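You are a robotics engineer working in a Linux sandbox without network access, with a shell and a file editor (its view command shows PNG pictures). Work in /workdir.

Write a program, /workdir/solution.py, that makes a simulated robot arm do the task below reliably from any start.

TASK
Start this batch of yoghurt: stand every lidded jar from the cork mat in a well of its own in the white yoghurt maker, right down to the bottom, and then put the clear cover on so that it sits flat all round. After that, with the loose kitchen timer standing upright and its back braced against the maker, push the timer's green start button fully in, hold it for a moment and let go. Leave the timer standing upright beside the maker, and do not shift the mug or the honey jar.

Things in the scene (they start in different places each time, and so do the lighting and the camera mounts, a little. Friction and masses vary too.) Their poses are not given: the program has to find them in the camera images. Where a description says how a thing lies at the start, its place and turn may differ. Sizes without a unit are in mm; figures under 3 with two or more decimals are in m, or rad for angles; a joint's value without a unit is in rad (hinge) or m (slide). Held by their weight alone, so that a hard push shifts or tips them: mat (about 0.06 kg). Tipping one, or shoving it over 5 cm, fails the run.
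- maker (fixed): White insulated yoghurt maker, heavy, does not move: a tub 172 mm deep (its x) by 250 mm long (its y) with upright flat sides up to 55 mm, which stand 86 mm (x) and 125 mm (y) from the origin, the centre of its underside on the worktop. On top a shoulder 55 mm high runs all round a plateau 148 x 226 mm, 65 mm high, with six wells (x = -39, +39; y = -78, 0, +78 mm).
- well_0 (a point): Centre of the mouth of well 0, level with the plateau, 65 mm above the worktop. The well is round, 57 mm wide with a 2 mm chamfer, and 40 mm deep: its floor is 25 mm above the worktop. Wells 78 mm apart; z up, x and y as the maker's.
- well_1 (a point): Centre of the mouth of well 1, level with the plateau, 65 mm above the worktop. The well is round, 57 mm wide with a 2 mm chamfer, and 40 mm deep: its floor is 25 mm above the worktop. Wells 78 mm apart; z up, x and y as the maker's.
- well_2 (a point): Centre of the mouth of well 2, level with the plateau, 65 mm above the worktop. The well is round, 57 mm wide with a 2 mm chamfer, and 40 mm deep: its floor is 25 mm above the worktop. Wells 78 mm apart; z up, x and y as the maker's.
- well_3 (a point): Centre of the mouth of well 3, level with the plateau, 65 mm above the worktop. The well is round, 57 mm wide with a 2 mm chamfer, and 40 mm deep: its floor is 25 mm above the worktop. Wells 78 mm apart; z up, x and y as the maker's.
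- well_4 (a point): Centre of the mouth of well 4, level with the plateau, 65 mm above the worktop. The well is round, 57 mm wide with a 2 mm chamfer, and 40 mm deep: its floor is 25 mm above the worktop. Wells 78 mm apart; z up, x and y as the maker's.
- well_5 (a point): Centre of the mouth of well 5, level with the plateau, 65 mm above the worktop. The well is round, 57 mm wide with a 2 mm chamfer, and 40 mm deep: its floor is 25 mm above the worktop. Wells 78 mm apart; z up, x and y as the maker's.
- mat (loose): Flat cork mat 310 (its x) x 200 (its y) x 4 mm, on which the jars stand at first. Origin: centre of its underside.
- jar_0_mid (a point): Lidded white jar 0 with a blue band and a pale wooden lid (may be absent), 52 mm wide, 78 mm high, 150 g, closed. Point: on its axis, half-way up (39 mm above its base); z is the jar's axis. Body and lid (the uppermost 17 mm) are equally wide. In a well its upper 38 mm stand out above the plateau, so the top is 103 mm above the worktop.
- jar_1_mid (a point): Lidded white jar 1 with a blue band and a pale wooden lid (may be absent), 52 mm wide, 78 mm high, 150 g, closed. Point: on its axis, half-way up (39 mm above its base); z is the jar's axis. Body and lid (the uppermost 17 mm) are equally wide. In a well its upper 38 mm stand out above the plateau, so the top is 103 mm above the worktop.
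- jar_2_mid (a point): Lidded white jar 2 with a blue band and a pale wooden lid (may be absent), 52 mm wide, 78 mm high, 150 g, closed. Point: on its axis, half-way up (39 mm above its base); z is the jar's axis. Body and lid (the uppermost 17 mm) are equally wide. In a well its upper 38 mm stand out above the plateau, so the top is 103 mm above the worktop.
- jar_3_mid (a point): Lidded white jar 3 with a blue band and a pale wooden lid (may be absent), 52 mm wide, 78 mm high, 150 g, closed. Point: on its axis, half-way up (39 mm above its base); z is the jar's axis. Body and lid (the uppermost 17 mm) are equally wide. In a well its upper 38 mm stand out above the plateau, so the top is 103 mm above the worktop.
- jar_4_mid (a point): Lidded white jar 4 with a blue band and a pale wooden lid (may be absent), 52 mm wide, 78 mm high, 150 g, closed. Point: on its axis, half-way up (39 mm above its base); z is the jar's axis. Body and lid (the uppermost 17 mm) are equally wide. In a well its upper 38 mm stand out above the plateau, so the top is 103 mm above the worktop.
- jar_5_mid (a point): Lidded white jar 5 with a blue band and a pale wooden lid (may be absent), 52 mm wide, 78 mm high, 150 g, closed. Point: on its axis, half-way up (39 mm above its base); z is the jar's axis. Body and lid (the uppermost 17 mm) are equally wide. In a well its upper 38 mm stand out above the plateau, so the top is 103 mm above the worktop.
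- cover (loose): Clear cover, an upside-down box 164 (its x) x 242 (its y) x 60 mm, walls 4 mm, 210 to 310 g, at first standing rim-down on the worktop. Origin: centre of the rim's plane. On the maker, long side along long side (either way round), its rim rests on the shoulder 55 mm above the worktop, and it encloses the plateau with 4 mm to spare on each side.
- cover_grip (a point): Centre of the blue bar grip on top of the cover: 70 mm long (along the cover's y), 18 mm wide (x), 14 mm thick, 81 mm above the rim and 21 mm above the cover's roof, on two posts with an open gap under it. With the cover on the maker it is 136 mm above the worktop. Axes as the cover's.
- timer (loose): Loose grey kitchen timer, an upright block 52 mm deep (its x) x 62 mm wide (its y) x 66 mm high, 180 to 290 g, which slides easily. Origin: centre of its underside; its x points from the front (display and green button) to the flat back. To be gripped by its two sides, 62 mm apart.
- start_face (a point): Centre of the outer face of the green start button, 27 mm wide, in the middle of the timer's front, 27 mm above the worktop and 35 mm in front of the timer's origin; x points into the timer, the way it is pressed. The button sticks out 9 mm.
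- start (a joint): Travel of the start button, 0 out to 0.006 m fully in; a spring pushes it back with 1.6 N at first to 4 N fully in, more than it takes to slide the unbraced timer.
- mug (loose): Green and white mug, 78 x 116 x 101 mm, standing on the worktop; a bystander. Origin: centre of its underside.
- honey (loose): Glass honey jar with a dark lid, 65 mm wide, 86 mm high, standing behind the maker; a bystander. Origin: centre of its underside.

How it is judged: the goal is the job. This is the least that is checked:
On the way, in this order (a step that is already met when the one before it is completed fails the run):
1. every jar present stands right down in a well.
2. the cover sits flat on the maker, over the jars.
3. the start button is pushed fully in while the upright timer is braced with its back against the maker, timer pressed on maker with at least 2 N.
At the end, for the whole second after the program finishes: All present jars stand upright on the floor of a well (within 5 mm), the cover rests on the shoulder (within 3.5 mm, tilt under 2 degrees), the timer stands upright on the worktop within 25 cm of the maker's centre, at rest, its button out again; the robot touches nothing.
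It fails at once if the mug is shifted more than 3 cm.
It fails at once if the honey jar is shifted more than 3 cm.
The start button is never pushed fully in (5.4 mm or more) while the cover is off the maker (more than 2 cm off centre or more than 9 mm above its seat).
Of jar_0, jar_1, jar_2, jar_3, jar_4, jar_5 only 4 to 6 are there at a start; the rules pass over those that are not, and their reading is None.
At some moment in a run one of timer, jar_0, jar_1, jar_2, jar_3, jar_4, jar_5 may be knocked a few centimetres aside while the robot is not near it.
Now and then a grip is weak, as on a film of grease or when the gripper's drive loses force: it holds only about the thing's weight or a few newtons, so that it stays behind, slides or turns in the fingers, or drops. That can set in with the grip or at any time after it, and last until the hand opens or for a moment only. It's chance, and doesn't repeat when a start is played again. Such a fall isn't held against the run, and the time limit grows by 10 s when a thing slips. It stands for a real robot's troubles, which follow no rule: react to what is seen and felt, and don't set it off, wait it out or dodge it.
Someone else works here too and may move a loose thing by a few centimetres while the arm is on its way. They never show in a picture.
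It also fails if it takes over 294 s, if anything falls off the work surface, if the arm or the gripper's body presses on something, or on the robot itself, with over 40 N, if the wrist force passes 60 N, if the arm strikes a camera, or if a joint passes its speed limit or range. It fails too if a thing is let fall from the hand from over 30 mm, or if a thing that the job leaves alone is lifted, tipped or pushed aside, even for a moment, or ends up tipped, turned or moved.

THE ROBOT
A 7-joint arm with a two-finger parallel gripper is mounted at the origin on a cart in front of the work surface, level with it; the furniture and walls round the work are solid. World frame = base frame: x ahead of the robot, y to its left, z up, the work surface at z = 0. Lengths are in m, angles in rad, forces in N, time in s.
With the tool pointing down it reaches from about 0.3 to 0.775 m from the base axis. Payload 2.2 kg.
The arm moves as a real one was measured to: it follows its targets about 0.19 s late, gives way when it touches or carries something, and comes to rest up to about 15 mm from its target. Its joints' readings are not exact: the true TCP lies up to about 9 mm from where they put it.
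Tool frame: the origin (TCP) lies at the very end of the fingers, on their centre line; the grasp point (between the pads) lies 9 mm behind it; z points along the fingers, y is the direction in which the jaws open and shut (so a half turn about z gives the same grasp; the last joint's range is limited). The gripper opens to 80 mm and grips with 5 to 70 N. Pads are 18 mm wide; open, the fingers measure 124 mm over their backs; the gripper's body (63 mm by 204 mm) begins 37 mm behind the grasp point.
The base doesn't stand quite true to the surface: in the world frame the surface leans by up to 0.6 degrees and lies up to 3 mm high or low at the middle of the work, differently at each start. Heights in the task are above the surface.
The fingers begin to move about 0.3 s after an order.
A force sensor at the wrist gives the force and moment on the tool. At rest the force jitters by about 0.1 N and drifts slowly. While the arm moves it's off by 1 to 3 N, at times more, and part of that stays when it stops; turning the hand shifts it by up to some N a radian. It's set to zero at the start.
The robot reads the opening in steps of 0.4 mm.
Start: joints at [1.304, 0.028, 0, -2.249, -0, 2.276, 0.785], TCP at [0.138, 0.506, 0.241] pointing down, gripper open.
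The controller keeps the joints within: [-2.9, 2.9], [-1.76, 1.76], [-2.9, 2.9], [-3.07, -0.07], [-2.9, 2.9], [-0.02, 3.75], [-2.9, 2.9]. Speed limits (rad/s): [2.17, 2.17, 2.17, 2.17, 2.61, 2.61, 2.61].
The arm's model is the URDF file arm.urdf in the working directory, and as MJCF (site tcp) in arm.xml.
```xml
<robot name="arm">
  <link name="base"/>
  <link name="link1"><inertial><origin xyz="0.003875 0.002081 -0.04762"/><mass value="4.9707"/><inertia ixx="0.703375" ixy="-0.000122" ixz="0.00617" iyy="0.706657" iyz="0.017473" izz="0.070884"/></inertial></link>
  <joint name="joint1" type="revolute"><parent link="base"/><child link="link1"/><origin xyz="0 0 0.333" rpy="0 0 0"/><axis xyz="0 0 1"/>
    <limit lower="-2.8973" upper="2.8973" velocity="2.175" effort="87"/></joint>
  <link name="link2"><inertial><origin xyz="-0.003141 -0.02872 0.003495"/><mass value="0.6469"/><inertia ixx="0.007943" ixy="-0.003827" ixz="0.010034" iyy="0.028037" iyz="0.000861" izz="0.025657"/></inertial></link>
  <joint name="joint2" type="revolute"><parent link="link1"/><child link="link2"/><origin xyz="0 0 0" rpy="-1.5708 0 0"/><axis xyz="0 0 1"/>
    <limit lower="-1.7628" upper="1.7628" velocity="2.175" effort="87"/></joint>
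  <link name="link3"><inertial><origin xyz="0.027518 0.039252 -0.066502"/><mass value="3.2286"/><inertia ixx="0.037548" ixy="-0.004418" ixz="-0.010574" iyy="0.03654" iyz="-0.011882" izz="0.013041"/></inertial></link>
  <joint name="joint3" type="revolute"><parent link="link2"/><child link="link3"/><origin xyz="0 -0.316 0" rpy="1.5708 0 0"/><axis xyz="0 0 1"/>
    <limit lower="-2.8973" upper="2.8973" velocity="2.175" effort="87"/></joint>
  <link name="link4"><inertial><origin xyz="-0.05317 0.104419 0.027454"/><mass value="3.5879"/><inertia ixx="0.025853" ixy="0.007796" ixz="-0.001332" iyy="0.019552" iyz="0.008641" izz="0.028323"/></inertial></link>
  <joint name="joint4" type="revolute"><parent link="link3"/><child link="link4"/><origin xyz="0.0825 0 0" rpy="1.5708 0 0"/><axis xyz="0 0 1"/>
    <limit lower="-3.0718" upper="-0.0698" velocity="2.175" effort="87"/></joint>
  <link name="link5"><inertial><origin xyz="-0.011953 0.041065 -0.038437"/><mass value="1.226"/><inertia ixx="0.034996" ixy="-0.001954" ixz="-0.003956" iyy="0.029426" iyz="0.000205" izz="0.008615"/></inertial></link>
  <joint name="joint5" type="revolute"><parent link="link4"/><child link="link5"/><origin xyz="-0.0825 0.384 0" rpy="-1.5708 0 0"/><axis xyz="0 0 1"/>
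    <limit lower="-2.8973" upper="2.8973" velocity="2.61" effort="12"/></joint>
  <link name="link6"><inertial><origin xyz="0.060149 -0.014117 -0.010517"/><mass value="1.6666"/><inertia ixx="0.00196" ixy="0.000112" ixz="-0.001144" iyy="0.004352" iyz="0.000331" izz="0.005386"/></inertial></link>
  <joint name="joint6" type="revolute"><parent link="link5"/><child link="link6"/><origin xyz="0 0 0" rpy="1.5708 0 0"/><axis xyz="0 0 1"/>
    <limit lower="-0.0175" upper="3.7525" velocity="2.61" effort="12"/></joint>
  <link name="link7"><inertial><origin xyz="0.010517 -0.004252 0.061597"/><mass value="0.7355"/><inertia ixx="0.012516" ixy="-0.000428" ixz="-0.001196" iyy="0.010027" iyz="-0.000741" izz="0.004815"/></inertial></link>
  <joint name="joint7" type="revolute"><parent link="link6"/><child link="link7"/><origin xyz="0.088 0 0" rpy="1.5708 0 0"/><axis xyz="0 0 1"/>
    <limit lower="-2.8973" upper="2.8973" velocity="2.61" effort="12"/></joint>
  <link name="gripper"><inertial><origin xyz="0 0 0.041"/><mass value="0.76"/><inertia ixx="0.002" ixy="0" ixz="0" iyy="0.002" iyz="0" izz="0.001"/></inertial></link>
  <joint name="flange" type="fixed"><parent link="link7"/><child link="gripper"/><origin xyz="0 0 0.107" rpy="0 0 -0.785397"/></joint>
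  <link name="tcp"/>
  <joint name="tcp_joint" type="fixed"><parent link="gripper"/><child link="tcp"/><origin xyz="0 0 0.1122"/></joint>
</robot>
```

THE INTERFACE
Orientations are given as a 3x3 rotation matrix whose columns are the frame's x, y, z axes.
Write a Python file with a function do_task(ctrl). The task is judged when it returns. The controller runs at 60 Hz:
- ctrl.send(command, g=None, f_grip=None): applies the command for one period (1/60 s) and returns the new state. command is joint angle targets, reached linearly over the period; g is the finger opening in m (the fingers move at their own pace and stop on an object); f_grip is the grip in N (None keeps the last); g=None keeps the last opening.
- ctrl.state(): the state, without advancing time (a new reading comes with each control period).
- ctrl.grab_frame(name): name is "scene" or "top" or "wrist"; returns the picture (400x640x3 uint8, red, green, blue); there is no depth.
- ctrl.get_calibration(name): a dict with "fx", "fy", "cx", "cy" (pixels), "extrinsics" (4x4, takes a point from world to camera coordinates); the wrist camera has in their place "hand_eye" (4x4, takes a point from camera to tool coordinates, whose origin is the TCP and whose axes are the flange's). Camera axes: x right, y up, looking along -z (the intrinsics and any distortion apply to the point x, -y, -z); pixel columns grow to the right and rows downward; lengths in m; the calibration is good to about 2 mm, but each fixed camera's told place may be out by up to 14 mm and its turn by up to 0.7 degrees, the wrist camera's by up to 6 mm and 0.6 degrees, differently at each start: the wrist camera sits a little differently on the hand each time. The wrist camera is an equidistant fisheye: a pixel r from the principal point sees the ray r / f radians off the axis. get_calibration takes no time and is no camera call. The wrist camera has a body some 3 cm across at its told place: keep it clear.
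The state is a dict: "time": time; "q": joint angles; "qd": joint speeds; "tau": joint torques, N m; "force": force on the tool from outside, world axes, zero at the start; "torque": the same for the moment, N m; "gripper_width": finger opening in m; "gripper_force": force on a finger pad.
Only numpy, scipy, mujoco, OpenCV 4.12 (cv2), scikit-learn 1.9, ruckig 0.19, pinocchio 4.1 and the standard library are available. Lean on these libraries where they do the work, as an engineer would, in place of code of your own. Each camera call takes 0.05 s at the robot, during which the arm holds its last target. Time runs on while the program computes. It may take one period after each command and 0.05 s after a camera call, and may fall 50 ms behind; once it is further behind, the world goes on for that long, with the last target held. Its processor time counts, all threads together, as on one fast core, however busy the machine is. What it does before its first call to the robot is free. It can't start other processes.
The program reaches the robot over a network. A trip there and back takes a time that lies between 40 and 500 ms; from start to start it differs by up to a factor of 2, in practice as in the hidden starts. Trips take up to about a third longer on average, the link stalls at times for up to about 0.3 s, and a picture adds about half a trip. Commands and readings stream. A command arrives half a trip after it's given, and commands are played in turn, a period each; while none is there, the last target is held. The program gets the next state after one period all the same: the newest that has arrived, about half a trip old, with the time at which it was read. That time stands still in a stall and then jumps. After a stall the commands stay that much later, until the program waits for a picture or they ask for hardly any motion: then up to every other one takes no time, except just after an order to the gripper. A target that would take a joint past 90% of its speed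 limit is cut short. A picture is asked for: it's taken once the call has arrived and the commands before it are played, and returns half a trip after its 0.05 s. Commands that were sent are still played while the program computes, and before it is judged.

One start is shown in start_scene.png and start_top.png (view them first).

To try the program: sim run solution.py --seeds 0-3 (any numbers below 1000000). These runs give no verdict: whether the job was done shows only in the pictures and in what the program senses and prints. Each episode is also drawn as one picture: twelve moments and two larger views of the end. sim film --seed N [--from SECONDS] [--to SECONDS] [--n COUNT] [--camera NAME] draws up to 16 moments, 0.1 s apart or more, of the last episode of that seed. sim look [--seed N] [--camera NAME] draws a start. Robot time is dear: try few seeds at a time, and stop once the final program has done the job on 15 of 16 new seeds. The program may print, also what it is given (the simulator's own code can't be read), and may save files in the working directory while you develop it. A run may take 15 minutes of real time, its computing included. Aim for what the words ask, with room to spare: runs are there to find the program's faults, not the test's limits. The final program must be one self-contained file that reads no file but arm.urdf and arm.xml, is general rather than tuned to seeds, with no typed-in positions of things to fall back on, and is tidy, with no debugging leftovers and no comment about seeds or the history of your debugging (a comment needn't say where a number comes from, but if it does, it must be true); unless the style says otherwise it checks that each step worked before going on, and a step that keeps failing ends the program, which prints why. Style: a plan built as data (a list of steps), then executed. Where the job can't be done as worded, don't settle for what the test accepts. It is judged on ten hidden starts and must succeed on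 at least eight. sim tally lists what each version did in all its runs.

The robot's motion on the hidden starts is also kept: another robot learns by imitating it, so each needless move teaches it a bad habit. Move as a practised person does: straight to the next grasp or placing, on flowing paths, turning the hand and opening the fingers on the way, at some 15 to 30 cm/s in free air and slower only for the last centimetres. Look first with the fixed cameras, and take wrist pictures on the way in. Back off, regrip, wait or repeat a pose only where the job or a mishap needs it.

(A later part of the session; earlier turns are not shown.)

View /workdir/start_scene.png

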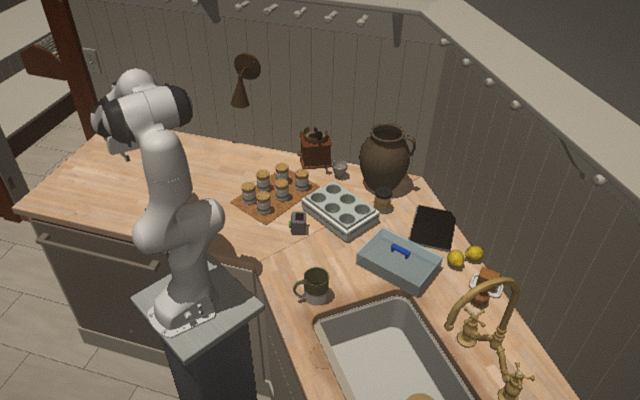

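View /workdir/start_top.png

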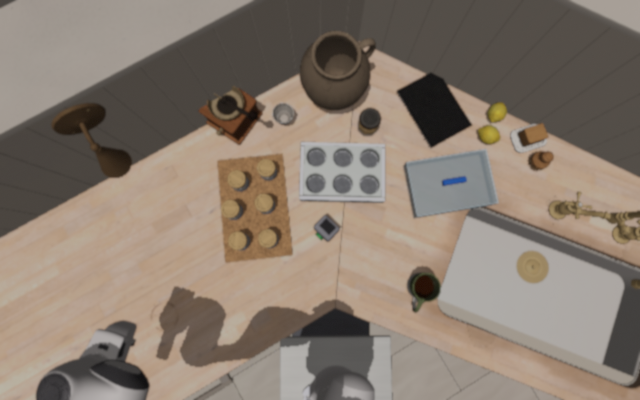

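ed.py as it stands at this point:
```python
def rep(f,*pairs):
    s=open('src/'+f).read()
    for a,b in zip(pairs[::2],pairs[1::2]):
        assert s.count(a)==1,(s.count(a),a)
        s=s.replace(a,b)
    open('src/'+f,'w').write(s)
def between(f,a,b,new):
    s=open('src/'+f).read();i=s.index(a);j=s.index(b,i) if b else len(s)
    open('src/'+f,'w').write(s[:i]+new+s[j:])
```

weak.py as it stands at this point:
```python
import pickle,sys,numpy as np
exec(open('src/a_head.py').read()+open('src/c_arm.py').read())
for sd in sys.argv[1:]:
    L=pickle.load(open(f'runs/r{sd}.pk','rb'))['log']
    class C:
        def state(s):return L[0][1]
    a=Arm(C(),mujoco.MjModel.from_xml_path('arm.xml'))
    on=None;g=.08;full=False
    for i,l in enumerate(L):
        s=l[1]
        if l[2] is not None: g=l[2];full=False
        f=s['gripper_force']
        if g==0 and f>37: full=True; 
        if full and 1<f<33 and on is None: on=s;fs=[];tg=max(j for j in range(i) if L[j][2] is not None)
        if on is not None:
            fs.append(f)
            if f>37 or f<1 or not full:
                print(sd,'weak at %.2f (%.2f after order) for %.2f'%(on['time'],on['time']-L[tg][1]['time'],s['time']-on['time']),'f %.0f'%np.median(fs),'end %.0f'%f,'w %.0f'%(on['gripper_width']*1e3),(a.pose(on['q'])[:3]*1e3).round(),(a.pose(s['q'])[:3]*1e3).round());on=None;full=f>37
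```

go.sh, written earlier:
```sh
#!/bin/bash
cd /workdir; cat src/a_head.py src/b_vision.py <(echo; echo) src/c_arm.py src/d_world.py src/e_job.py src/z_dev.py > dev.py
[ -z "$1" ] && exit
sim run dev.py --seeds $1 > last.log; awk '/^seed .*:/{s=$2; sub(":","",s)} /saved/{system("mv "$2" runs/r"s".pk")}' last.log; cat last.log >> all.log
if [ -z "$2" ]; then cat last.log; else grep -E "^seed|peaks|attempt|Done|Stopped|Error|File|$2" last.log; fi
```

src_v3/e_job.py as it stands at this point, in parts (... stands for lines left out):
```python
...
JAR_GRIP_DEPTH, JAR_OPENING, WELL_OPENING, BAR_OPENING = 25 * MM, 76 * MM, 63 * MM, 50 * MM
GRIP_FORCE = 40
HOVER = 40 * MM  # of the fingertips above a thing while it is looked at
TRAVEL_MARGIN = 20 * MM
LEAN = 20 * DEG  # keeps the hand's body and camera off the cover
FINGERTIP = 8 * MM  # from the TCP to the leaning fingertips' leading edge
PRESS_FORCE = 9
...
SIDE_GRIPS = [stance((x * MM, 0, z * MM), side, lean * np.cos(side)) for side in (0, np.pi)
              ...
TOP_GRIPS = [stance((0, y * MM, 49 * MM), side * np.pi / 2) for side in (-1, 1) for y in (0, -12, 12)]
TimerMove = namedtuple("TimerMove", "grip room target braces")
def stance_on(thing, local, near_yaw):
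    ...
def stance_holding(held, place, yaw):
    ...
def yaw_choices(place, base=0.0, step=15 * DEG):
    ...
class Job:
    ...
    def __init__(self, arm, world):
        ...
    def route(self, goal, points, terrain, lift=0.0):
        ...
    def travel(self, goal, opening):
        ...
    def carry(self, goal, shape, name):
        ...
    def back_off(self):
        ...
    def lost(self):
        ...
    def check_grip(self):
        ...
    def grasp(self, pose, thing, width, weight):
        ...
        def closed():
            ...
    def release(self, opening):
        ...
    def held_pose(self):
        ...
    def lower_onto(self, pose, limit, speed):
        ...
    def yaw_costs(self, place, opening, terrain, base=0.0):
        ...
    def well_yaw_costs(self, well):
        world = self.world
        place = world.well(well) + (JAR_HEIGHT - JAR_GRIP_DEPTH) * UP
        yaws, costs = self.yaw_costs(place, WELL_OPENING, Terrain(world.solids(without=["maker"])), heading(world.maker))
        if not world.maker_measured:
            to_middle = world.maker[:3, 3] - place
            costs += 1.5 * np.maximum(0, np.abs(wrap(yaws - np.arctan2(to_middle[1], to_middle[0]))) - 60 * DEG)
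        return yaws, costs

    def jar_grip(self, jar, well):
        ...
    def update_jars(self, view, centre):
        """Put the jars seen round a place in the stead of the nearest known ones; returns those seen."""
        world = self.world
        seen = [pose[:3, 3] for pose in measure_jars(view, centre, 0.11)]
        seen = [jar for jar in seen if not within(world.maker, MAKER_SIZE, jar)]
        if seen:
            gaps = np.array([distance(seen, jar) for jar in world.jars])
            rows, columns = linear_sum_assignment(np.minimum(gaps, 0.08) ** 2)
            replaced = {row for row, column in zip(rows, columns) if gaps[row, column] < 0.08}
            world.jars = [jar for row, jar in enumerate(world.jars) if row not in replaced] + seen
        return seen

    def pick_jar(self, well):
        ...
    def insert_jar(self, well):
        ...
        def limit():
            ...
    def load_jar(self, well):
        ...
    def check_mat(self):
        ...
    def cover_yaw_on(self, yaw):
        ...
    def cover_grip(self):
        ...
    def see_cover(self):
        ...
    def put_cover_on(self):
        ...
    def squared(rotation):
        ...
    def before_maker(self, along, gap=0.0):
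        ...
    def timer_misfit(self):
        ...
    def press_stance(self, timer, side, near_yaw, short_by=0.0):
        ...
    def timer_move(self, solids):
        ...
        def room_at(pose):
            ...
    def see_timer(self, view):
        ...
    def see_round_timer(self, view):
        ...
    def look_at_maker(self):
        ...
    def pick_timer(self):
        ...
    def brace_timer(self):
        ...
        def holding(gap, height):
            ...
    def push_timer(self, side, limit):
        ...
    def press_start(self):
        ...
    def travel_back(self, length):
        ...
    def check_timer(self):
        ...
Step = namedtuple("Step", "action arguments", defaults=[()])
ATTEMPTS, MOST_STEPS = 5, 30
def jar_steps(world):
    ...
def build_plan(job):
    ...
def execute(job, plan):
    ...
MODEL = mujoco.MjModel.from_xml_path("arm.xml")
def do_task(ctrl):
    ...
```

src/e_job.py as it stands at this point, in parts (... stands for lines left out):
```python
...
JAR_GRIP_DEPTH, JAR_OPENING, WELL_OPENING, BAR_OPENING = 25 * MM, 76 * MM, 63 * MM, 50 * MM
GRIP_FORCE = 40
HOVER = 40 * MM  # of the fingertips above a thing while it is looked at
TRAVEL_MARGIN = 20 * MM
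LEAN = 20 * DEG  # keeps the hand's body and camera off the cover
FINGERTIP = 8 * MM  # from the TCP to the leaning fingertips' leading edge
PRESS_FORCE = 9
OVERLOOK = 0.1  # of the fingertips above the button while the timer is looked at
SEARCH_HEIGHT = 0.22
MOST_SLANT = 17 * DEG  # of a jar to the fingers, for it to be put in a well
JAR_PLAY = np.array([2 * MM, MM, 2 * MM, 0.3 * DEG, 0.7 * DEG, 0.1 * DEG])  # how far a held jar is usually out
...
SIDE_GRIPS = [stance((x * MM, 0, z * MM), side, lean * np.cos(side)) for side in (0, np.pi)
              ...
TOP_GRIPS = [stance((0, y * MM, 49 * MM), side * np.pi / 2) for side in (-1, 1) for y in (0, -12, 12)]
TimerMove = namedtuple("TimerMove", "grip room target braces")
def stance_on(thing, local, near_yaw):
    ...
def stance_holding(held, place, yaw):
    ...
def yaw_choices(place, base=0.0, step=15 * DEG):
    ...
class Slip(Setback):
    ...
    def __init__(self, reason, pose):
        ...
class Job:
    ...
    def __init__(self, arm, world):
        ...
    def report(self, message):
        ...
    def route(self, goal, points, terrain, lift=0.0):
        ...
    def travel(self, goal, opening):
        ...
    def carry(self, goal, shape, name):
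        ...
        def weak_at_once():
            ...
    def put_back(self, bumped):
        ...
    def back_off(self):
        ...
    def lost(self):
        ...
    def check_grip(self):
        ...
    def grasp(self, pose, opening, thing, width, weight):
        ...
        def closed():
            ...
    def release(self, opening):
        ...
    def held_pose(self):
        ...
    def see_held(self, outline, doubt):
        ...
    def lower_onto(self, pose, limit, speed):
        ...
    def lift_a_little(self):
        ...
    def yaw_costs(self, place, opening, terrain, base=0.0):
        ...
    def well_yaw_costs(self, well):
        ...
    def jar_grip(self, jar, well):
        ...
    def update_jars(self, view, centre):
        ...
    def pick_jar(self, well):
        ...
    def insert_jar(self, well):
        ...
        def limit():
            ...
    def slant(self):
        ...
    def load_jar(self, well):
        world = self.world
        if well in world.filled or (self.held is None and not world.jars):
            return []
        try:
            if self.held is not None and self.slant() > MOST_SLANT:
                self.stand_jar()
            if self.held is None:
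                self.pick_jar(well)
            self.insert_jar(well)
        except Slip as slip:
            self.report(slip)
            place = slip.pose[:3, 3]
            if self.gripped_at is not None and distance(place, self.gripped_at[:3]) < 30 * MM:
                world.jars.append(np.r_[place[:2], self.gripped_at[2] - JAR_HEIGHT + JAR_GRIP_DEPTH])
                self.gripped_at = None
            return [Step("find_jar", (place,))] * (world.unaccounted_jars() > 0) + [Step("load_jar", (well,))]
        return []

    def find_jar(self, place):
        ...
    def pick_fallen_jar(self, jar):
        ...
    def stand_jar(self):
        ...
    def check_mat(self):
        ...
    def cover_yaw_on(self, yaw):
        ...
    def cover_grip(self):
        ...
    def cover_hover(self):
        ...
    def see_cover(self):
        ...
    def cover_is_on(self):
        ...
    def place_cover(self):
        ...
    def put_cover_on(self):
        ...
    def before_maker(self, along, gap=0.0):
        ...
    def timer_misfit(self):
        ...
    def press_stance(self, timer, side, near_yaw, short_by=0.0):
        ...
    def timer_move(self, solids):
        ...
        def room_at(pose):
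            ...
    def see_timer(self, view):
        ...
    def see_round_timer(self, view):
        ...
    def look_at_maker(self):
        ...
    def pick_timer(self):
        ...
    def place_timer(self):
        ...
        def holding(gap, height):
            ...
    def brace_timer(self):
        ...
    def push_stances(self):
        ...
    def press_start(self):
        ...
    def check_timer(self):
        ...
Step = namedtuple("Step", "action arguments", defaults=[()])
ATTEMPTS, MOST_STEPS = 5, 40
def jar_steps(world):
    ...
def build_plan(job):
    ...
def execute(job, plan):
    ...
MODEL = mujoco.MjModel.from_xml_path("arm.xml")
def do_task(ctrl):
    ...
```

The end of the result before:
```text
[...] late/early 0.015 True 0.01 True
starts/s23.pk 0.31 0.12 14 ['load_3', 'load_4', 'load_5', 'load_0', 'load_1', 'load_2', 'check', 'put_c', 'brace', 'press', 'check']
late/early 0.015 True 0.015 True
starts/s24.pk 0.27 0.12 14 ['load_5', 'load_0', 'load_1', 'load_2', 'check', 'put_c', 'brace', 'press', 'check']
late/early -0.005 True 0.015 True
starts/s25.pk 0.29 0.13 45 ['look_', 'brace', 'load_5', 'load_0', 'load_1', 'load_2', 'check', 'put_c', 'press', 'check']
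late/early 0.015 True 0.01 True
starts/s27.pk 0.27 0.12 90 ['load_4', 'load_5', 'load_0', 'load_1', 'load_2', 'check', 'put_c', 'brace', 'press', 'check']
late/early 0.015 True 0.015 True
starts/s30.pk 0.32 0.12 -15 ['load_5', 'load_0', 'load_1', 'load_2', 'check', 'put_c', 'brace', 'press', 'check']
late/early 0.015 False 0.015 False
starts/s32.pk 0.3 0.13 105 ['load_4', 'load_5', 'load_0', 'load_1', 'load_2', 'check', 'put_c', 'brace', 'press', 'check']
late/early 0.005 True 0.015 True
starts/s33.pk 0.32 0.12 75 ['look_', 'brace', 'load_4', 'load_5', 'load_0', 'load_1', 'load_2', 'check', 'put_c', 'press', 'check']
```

```bash
cd /workdir && python - <<'E'
from ed import *
rep('e_job.py','''        world = self.world
        jar = min(world.jars, key=lambda base: distance(base, world.well(well)) - 5 * base[2] * (base[2] > MAKER_SIZE[2]))
''','''        world, self.gripped_at = self.world, None
        jar = min(world.jars, key=lambda base: (base[2] < MAKER_SIZE[2], distance(base, world.well(well))))
''','''self.gripped_at[2] - JAR_HEIGHT + JAR_GRIP_DEPTH])
                self.gripped_at = None
''','''max(0, self.gripped_at[2] - JAR_HEIGHT + JAR_GRIP_DEPTH)])
''')
E
./go.sh 14,25,40,41 | grep -vE "^    (jar|  kf|maker) "; python weak.py 14 25 40 41
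```

```text
seed 14: ran (63.39 s, 0.75 s of it while the program computed)
  peaks (forces smoothed over 0.04 s; joint_speed as a share of its limit): {'wrist_N': 16.75, 'joint_speed': 0.56}; upsets: ['jar_4 knocked at 49.6 s']
  printed:
    late/early 0.015 True 0.015 True
    0.4 Step(action='load_jar', arguments=(5,))
    grasp [-0.9  0.2 54. ] 0.05135 39.88762702792883 [-0.2  0.2  0.2]
    held [ -0.3   1.    0.  -10.3   6.    0. ] [-1.2  1.  54.1] 97 0.9
    lower [ 1.1 -0.3  0.3  0.3  1.9  3.7] [-1.3  0.3  3.2] True
    9.6 Step(action='load_jar', arguments=(0,))
    grasp [-0.5  0.1 54.6] 0.05135 39.99415397644043 [-0.1  0.4  0.1]
    13.7 s: the grip is weak
    13.7 Step(action='load_jar', arguments=(0,))
    grasp [-0.7  0.4 54.2] 0.05135 39.993526339530945 [-0.3  0.3  0.1]
    held [ 0.4  0.3 -0.1 -2.   0.8 -0. ] [-0.3  0.3 54.1] 108 0.99
    lower [ 0.4 -0.2  0.   0.   1.2 -0.4] [-0.9  0.4  3.2] True
    20.4 Step(action='load_jar', arguments=(1,))
    grasp [-0.5 -0.1 53.4] 0.05135 40.000319480895996 [-0.2 -0.   0.2]
    held [-0.4  0.2  0.7  0.   3.6  0. ] [-0.9  0.2 54.1] 105 0.97
    lower [ 1.3  0.1 -0.6  0.5  3.4  2.7] [-1.3  0.3  3.2] True
    28.6 Step(action='load_jar', arguments=(2,))
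    grasp [-0.2  0.3 54.3] 0.05135 39.99958276748657 [-0.2 -0.   0.3]
    33.0 s: the grip is weak
    33.0 Step(action='load_jar', arguments=(2,))
    grasp [ 0.   0.3 53.9] 0.05135 40.00047326087952 [-0.5 -0.1  0.6]
    held [-0.2  0.1  4.5  2.   4.7 -0. ] [-0.2  0.1 58.4] 109 0.98
    lower [0.9 0.2 0.2 0.2 1.8 2.3] [-1.   0.1  3. ] True
    39.3 Step(action='check_mat', arguments=())
    41.5 Step(action='put_cover_on', arguments=())
    cover [ 610.2 -341.2    0.3] [-0.3 -0.3 -5.9] 212 0.99
    seat [   7.1 -320.9  -54.4   -0.5   -1.8 -239.3]
    grasp [ 0.3 -0.1 72.6] 0.017775 39.99938249588013 [-0.2  0.2 -0.3]
    held [-1.2 -0.2 -0.1  4.4 -1.3  0.5] [-0.8 -0.2 72.5] 132 0.96
    lower [ 0.5 -0.  -0.7  0.6  0.6  3.7] [-2.2  0.3  4.4] True
    cover [604.  -21.6  54. ] [-0.4 -0.3  7.9] 184 0.99
    seat [ 0.9 -1.3 -0.8 -3.5 -0.9  0.8]
    48.5 Step(action='brace_timer', arguments=())
    timer move [  404.2   133.8    48.  -1570.8     0.      0. ] 0.01 True
    timer [405.1 124.8  -2.3] -90.8 [(0.54, -0.09), (1.0, 0.1)]
    timer move [  405.    134.9    45.6 -1585.      0.      0. ] 0.01 True
    grasp [10.1  0.5 47.5] 0.06162 39.99131798744202 [-0.4 -0.   0.4]
    held [-0.6  0.  -0.5  4.4 -5.5  3.8] [ 9.6  0.  47.1] 123 0.97
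    timer down [-1.5  1.1  0.   7.2 19.5 -2. ] [-7.1 -0.2  2.5]
    55.7 Step(action='press_start', arguments=())
    press gap 1.2911834561124547 61.26584899916041 -0.11051877800721056
    press 11.641593839100542 6.801065828313295 [  7.3   3.   -0.5   0.8 -11.6   1.2]
    61.7 Step(action='check_timer', arguments=())
    timer [484.9  16.1   0.2] 8.3 [(0.95, 0.4), (0.61, 0.01)]
    final gap 0.4447738879199137 0.4724537901119479
    Done after 62 s.
    saved runs/69405685.pk
seed 25: ran (67.54 s, 1.18 s of it while the program computed)
  peaks (forces smoothed over 0.04 s; joint_speed as a share of its limit): {'wrist_N': 16.59, 'joint_speed': 0.7}
  printed:
    late/early -0.005 True 0.015 True
    0.6 Step(action='look_at_maker', arguments=())
    timer [484.9 -43.    0. ] 54.4 [(1.0, 0.07), (0.53, -0.11)]
    4.4 Step(action='brace_timer', arguments=())
    timer move [481.3 -47.8  42.  949.4   0.    0. ] 0.015 True
    timer [484.7 -41.2   1.5] 54.7 [(1.0, 0.09), (0.53, -0.12)]
    timer move [481.3 -46.2  43.5 955.1   0.    0. ] 0.015 True
    grasp [ 4.6  0.2 42.9] 0.06162 39.99368190765381 [-0.7  0.3  0.9]
    held [-0.1  0.  -0.6  2.1 -3.7  1.7] [ 4.5  0.  42.3] 102 0.98
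    timer down [-2.  -0.6  0.   4.3 10.8 -1.1] [-5.   0.2  2.5]
    10.4 Step(action='load_jar', arguments=(5,))
    grasp [-1.1 -0.3 53.4] 0.05135 40.00057339668274 [-0.3  0.2  0.3]
    held [ -3.3  -0.1   1.3   0.9 -26.2   0. ] [-4.4 -0.1 54.7] 98 0.9
    lower [ 1.2  0.6 -1.5 -0.3  2.9  1.2] [-0.9  0.4  3.4] True
    17.8 Step(action='load_jar', arguments=(0,))
    grasp [-0.9  0.3 53.2] 0.05135 40.00105440616608 [-0.2  0.   0.7]
    held [ -2.8   0.1   1.6   0.2 -29.1   0. ] [-3.7  0.1 54.8] 97 0.9
    lower [ 1.4 -0.1 -1.5 -0.6  2.7  0.2] [-1.1  0.5  3. ] True
    25.5 Step(action='load_jar', arguments=(1,))
    grasp [-0.3  0.  54.5] 0.05135 39.999024868011475 [-0.1 -0.   0.1]
    30.3 s: the grip is weak
    30.3 Step(action='load_jar', arguments=(1,))
    grasp [-0.6  0.2 54.1] 0.05135 39.9979430437088 [-0.3  0.2  0.6]
    held [ -2.1   0.1   2.   -0.4 -26.8  -0. ] [-2.6  0.1 56.1] 90 0.82
    lower [ 1.1  0.2 -3.   0.2  2.5 -1.6] [-0.9  0.4  3.1] True
    37.5 Step(action='load_jar', arguments=(2,))
    grasp [-0.4 -0.1 53.6] 0.05135 39.99995827674866 [-0.2 -0.   0.1]
    held [-0.3 -0.  -0.3  1.5  1.7 -0. ] [-0.7 -0.  53.3] 104 0.96
    lower [ 1.2  0.  -0.6 -0.9  3.  -1.8] [-1.  -0.2  3.3] True
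    45.5 Step(action='check_mat', arguments=())
    47.7 Step(action='put_cover_on', arguments=())
    cover [ 536.7 -251.9   -0.1] [-0.3  0.2 86.2] 205 0.89
    seat [-111.7 -248.1  -54.5   -0.2    4.5 1554.7]
    grasp [-0.6  0.7 72.2] 0.017775 39.9985134601593 [0.1 0.2 0.1]
    50.2 s: put_cover_on, attempt 1: the grip is weak
    50.2 Step(action='put_cover_on', arguments=())
    cover [ 536.6 -252.6   -0.3] [-0.2  0.4 86.1] 201 0.96
    seat [-111.8 -248.8  -54.7    2.     7.  1552.5]
    grasp [-0.6 -0.5 71.8] 0.017775 39.99611735343933 [-0.   0.4  0.3]
    held [-0.5  0.2 -0.6  0.6 -1.5  0.5] [-1.1  0.2 71.2] 123 0.94
    lower [ 0.6 -0.3 -0.7  2.1  1.3  3.6] [-1.6  0.2  4.3] False
    cover [649.   -6.1  53.5] [-0.9  0.1 -2.7] 182 0.98
    seat [  0.6  -2.3  -0.9 -11.5   0.2   3.4]
    58.7 Step(action='press_start', arguments=())
    timer [533.7 -28.8   0.1] -2.8 [(0.92, 0.53), (0.52, -0.13)]
    press gap 1.1449835256620577 -30.46318063476743 0.056098938514089036
    press 12.11368685365729 6.002587504409717 [  7.1  -0.5  -0.7   0.1 -15.9  -0.1]
    65.6 Step(action='check_timer', arguments=())
    timer [533.8 -28.8  -0.3] -2.7 [(0.92, 0.54), (0.49, 0.02)]
    final gap 1.042954469409274 0.19909924496180498
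    Done after 66 s.
    saved runs/70236443.pk
seed 40: ran (56.2 s, 0.95 s of it while the program computed)
  peaks (forces smoothed over 0.04 s; joint_speed as a share of its limit): {'wrist_N': 15.99, 'joint_speed': 0.7}; upsets: ['jar_3 knocked at 18.2 s']
  printed:
    late/early 0.015 True 0.015 True
    0.5 Step(action='load_jar', arguments=(5,))
    grasp [-1.  -0.8 53.6] 0.05135 40.00013709068298 [-0.3 -0.2  0.1]
    held [  0.9  -0.1   0.7   0.2 -14.9   0. ] [-0.1 -0.1 54.2] 104 0.96
    lower [ 1.3  0.5 -0.9  0.3 -3.2  0.7] [-1.1  0.6  3.5] True
    9.3 Step(action='load_jar', arguments=(0,))
    grasp [ 0.5 -1.  52.3] 0.05135 39.99948263168335 [-0.5 -0.3  0.9]
    held [ 1.4 -0.2 -0.2  1.9 -5.9  0. ] [ 1.9 -0.2 52.2] 107 0.99
    lower [ 1.1 -0.1  0.8 -0.7 -2.2 -2.4] [-1.1  0.2  3. ] True
    16.9 Step(action='load_jar', arguments=(1,))
    grasp [-0.1 -0.1 53.7] 0.05135 39.993926882743835 [-0.2 -0.1  0.1]
    held [ 0.7 -0.2  0.   1.6 -0.6 -0. ] [ 0.6 -0.2 53.7] 106 0.98
    lower [ 0.4 -0.   0.3 -0.1 -0.9 -1.4] [-1.2  0.5  3.8] True
    25.5 Step(action='load_jar', arguments=(2,))
    grasp [ 0.4 -0.5 52.9] 0.05135 39.999534487724304 [-0.3 -0.7  0.7]
    held [ 0.6 -0.2  0.1  1.3  2.6 -0. ] [ 1.  -0.2 53. ] 106 0.98
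    lower [ 0.9 -0.1 -0.1  0.3 -1.1 -2. ] [-1.6 -0.3  3.8] True
    34.1 Step(action='check_mat', arguments=())
    36.3 Step(action='put_cover_on', arguments=())
    cover [ 567.5 -379.3    1.5] [-0.3  0.2 13.7] 215 0.99
    seat [ -56.6 -301.8  -54.    -0.8    1.9  393.7]
    grasp [-0.4 -0.8 72.4] 0.017775 39.99380171298981 [-0.2  0.   0.1]
    held [-0.3 -0.3 -0.4  4.8 -3.1 -0.9] [-0.7 -0.3 72.1] 117 0.95
    lower [ 0.5 -1.2 -0.8 -0.4 -0.1 -4.4] [-2.1 -0.2  4.4] True
    cover [625.1 -79.   54.6] [-0.3  0.1 -8.9] 182 0.99
    seat [ 1.1 -1.5 -0.9 -2.  -0.4 -1.7]
    43.2 Step(action='brace_timer', arguments=())
    timer move [ 460.3 -148.2   42.   261.8  244.3    0. ] 0.015 True
    timer [ 457.  -150.8    2. ] 16.7 [(0.99, 0.16), (0.48, -0.13)]
    timer move [ 454.5 -151.1   44.1  291.2  244.3    0. ] 0.015 True
    grasp [-8.7  0.9 41.5] 0.06162 39.98940289020538 [-0.5 -0.3  0.6]
    held [ 0.8  0.6  0.  -9.6  4.4 -2.2] [-7.9  0.6 41.5] 108 1.0
    timer down [-1.8  0.5  0.  -3.7  9.4 -2.2] [-6.1  0.9  2.5]
    49.2 Step(action='press_start', arguments=())
    press gap 1.8556467202865967 -59.749345452039 -0.12648135877639427
    press 12.056730234140177 5.702972106996127 [  7.3  -0.4  -1.1  -0.  -14.8   0.3]
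    54.4 Step(action='check_timer', arguments=())
    timer [ 503.8 -119.8    0.9] -8.5 [(0.58, -0.01), (0.92, 0.56)]
    final gap 0.21289240300337298 0.31644438780378337
    Done after 55 s.
    saved runs/80096866.pk
seed 41: ran (71.12 s, 1.01 s of it while the program computed)
  peaks (forces smoothed over 0.04 s; joint_speed as a share of its limit): {'wrist_N': 16.56, 'joint_speed': 0.65}; upsets: ['cover was moved 15 mm at 6.8 s']
  printed:
    late/early 0.015 True 0.015 True
    0.5 Step(action='load_jar', arguments=(3,))
    grasp [ 0.3 -0.3 53.7] 0.05135 39.96453525545803 [ 0.1 -0.2  0.2]
    held [  0.9  -0.5   0.3   3.3 -29.2   0. ] [ 1.2 -0.5 54. ] 88 0.81
    lower [ 0.9 -0.3 -0.4 -1.  -2.3  0.6] [-0.9 -0.2  3.1] True
    9.6 Step(action='load_jar', arguments=(4,))
    grasp [ 1.  -0.1 53.4] 0.05135 39.98037099838257 [ 0.  -0.4  0.3]
    held [ 0.4 -0.3  0.1  0.6 -4.3  0. ] [ 1.4 -0.3 53.5] 99 0.92
    lower [ 1.2 -0.2  0.   1.1 -2.9 -1.6] [-1.4 -0.3  3.4] True
    17.4 Step(action='load_jar', arguments=(5,))
    grasp [ 0.6 -0.3 54.1] 0.05135 39.99740481376648 [-0.4 -0.5  0.6]
    held [ 0.3 -0.2  0.3 -1.2 -7.5 -0. ] [ 1.  -0.2 54.3] 102 0.94
    lower [ 1.2  0.  -5.8 -1.5 -2.2 -3.1] [-0.5 -1.3  2.4] False
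    25.5 Step(action='load_jar', arguments=(0,))
    grasp [ 0.6 -0.6 52.3] 0.05135 39.99647855758667 [-0.  -0.4  0. ]
    held [ 1.  -0.1  0.1 -1.2 -9.2 -0. ] [ 1.5 -0.1 52.3] 104 0.96
    lower [ 1.6 -0.3 -1.6 -0.6 -3.8 -2.8] [-1.1 -0.2  3.2] True
    33.4 Step(action='load_jar', arguments=(1,))
    grasp [ 0.6 -0.3 53.4] 0.05135 39.99795913696289 [-0.1 -0.4  0.2]
    held [ 0.7 -0.3 -0.2  0.8 -9.1  0. ] [ 1.2 -0.3 53.3] 98 0.91
    lower [ 1.1  0.1  0.3 -0.8 -2.2 -1.8] [-1.3 -0.2  2.9] True
    41.4 Step(action='load_jar', arguments=(2,))
    grasp [ 0.8 -0.7 52.4] 0.05135 39.99733507633209 [-0.3 -0.6  0.4]
    held [ 0.3 -0.4  0.2  2.7 -7.9  0. ] [ 1.1 -0.4 52.6] 99 0.92
    lower [ 0.6  0.2  0.1  0.  -0.8 -1.5] [-1.2 -0.3  2.8] True
    48.9 Step(action='check_mat', arguments=())
    51.1 Step(action='put_cover_on', arguments=())
    cover [ 611.8 -373.6    3. ] [-0.4 -0.2 -4.9] 220 0.99
    seat [ -42.9 -318.2  -53.1    0.8   -3.5 -203.8]
    grasp [-0.9  0.  72.4] 0.017775 39.98861789703369 [-0.1 -0.2 -0.4]
    held [-0.5  0.1 -0.2 -4.5 -4.5 -0.4] [-1.4  0.1 72.2] 121 1.0
    lower [ 0.4  0.2 -1.   1.4 -0.9 -2.8] [-2.3 -0.1  4.8] True
    cover [655.5 -55.9  55. ] [-0.5 -0.2  6.8] 172 1.0
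    seat [ 0.8 -0.4 -1.1 -0.4 -3.   0.6]
    58.2 Step(action='brace_timer', arguments=())
    timer move [457.1 -39.   42.  523.6 244.3   0. ] 0.015 True
    timer [462.  -41.1   1. ] 25.7 [(0.99, 0.15), (0.49, -0.14)]
    timer move [459.5 -42.2  43.  448.  244.3   0. ] 0.015 True
    grasp [-8.2  0.5 40.5] 0.06162 39.97465968132019 [-0.7  0.2  0.8]
    held [ 0.5  0.3  0.4 -9.3  2.8 -2. ] [-7.6  0.3 40.9] 100 0.93
    timer down [-1.  -0.4  0.  -2.8 10.4 -2.5] [-5.7 -0.1  1.7]
    64.2 Step(action='press_start', arguments=())
    press gap 1.0861879442134459 29.696426909793182 -0.13914737637220972
    press 11.707291185974821 6.579003928804652 [  7.3   1.4  -0.7  -0.9 -15.   -0.1]
    69.3 Step(action='check_timer', arguments=())
    timer [538.3 -39.5   1.1] 6.7 [(0.96, 0.55), (0.63, 0.0)]
    final gap 1.6922740014123638 -0.10479952860579868
    Done after 70 s.
    saved runs/78350475.pk
seed 14 drawn, picture: /workdir/pics/film_51_14.png
seed 25 drawn, picture: /workdir/pics/film_51_25.png
seed 40 drawn, picture: /workdir/pics/film_51_40.png
seed 41 drawn, picture: /workdir/pics/film_51_41.png
4 run
14 weak at 13.02 (0.83 after order) for 0.18 f 11 end 70 w 51 [627. 326.  65.] [628. 326.  68.]
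14 weak at 32.32 (0.80 after order) for 0.23 f 12 end 12 w 51 [513. 355.  64.] [514. 355.  65.]
14 weak at 36.02 (1.52 after order) for 0.10 f 18 end 70 w 51 [528. 272. 101.] [532. 246. 109.]
25 weak at 29.57 (0.87 after order) for 0.25 f 6 end 5 w 51 [574. 346.  63.] [575. 347.  67.]
25 weak at 49.45 (0.94 after order) for 0.25 f 6 end 6 w 18 [ 542. -253.   78.] [ 544. -254.   82.]
41 weak at 21.07 (0.88 after order) for 4.00 f 25 end 25 w 51 [601. 271.  64.] [692.  23.  83.]
41 weak at 29.15 (1.00 after order) for 3.70 f 21 end 70 w 51 [454. 139.  62.] [ 633. -143.   86.]
```

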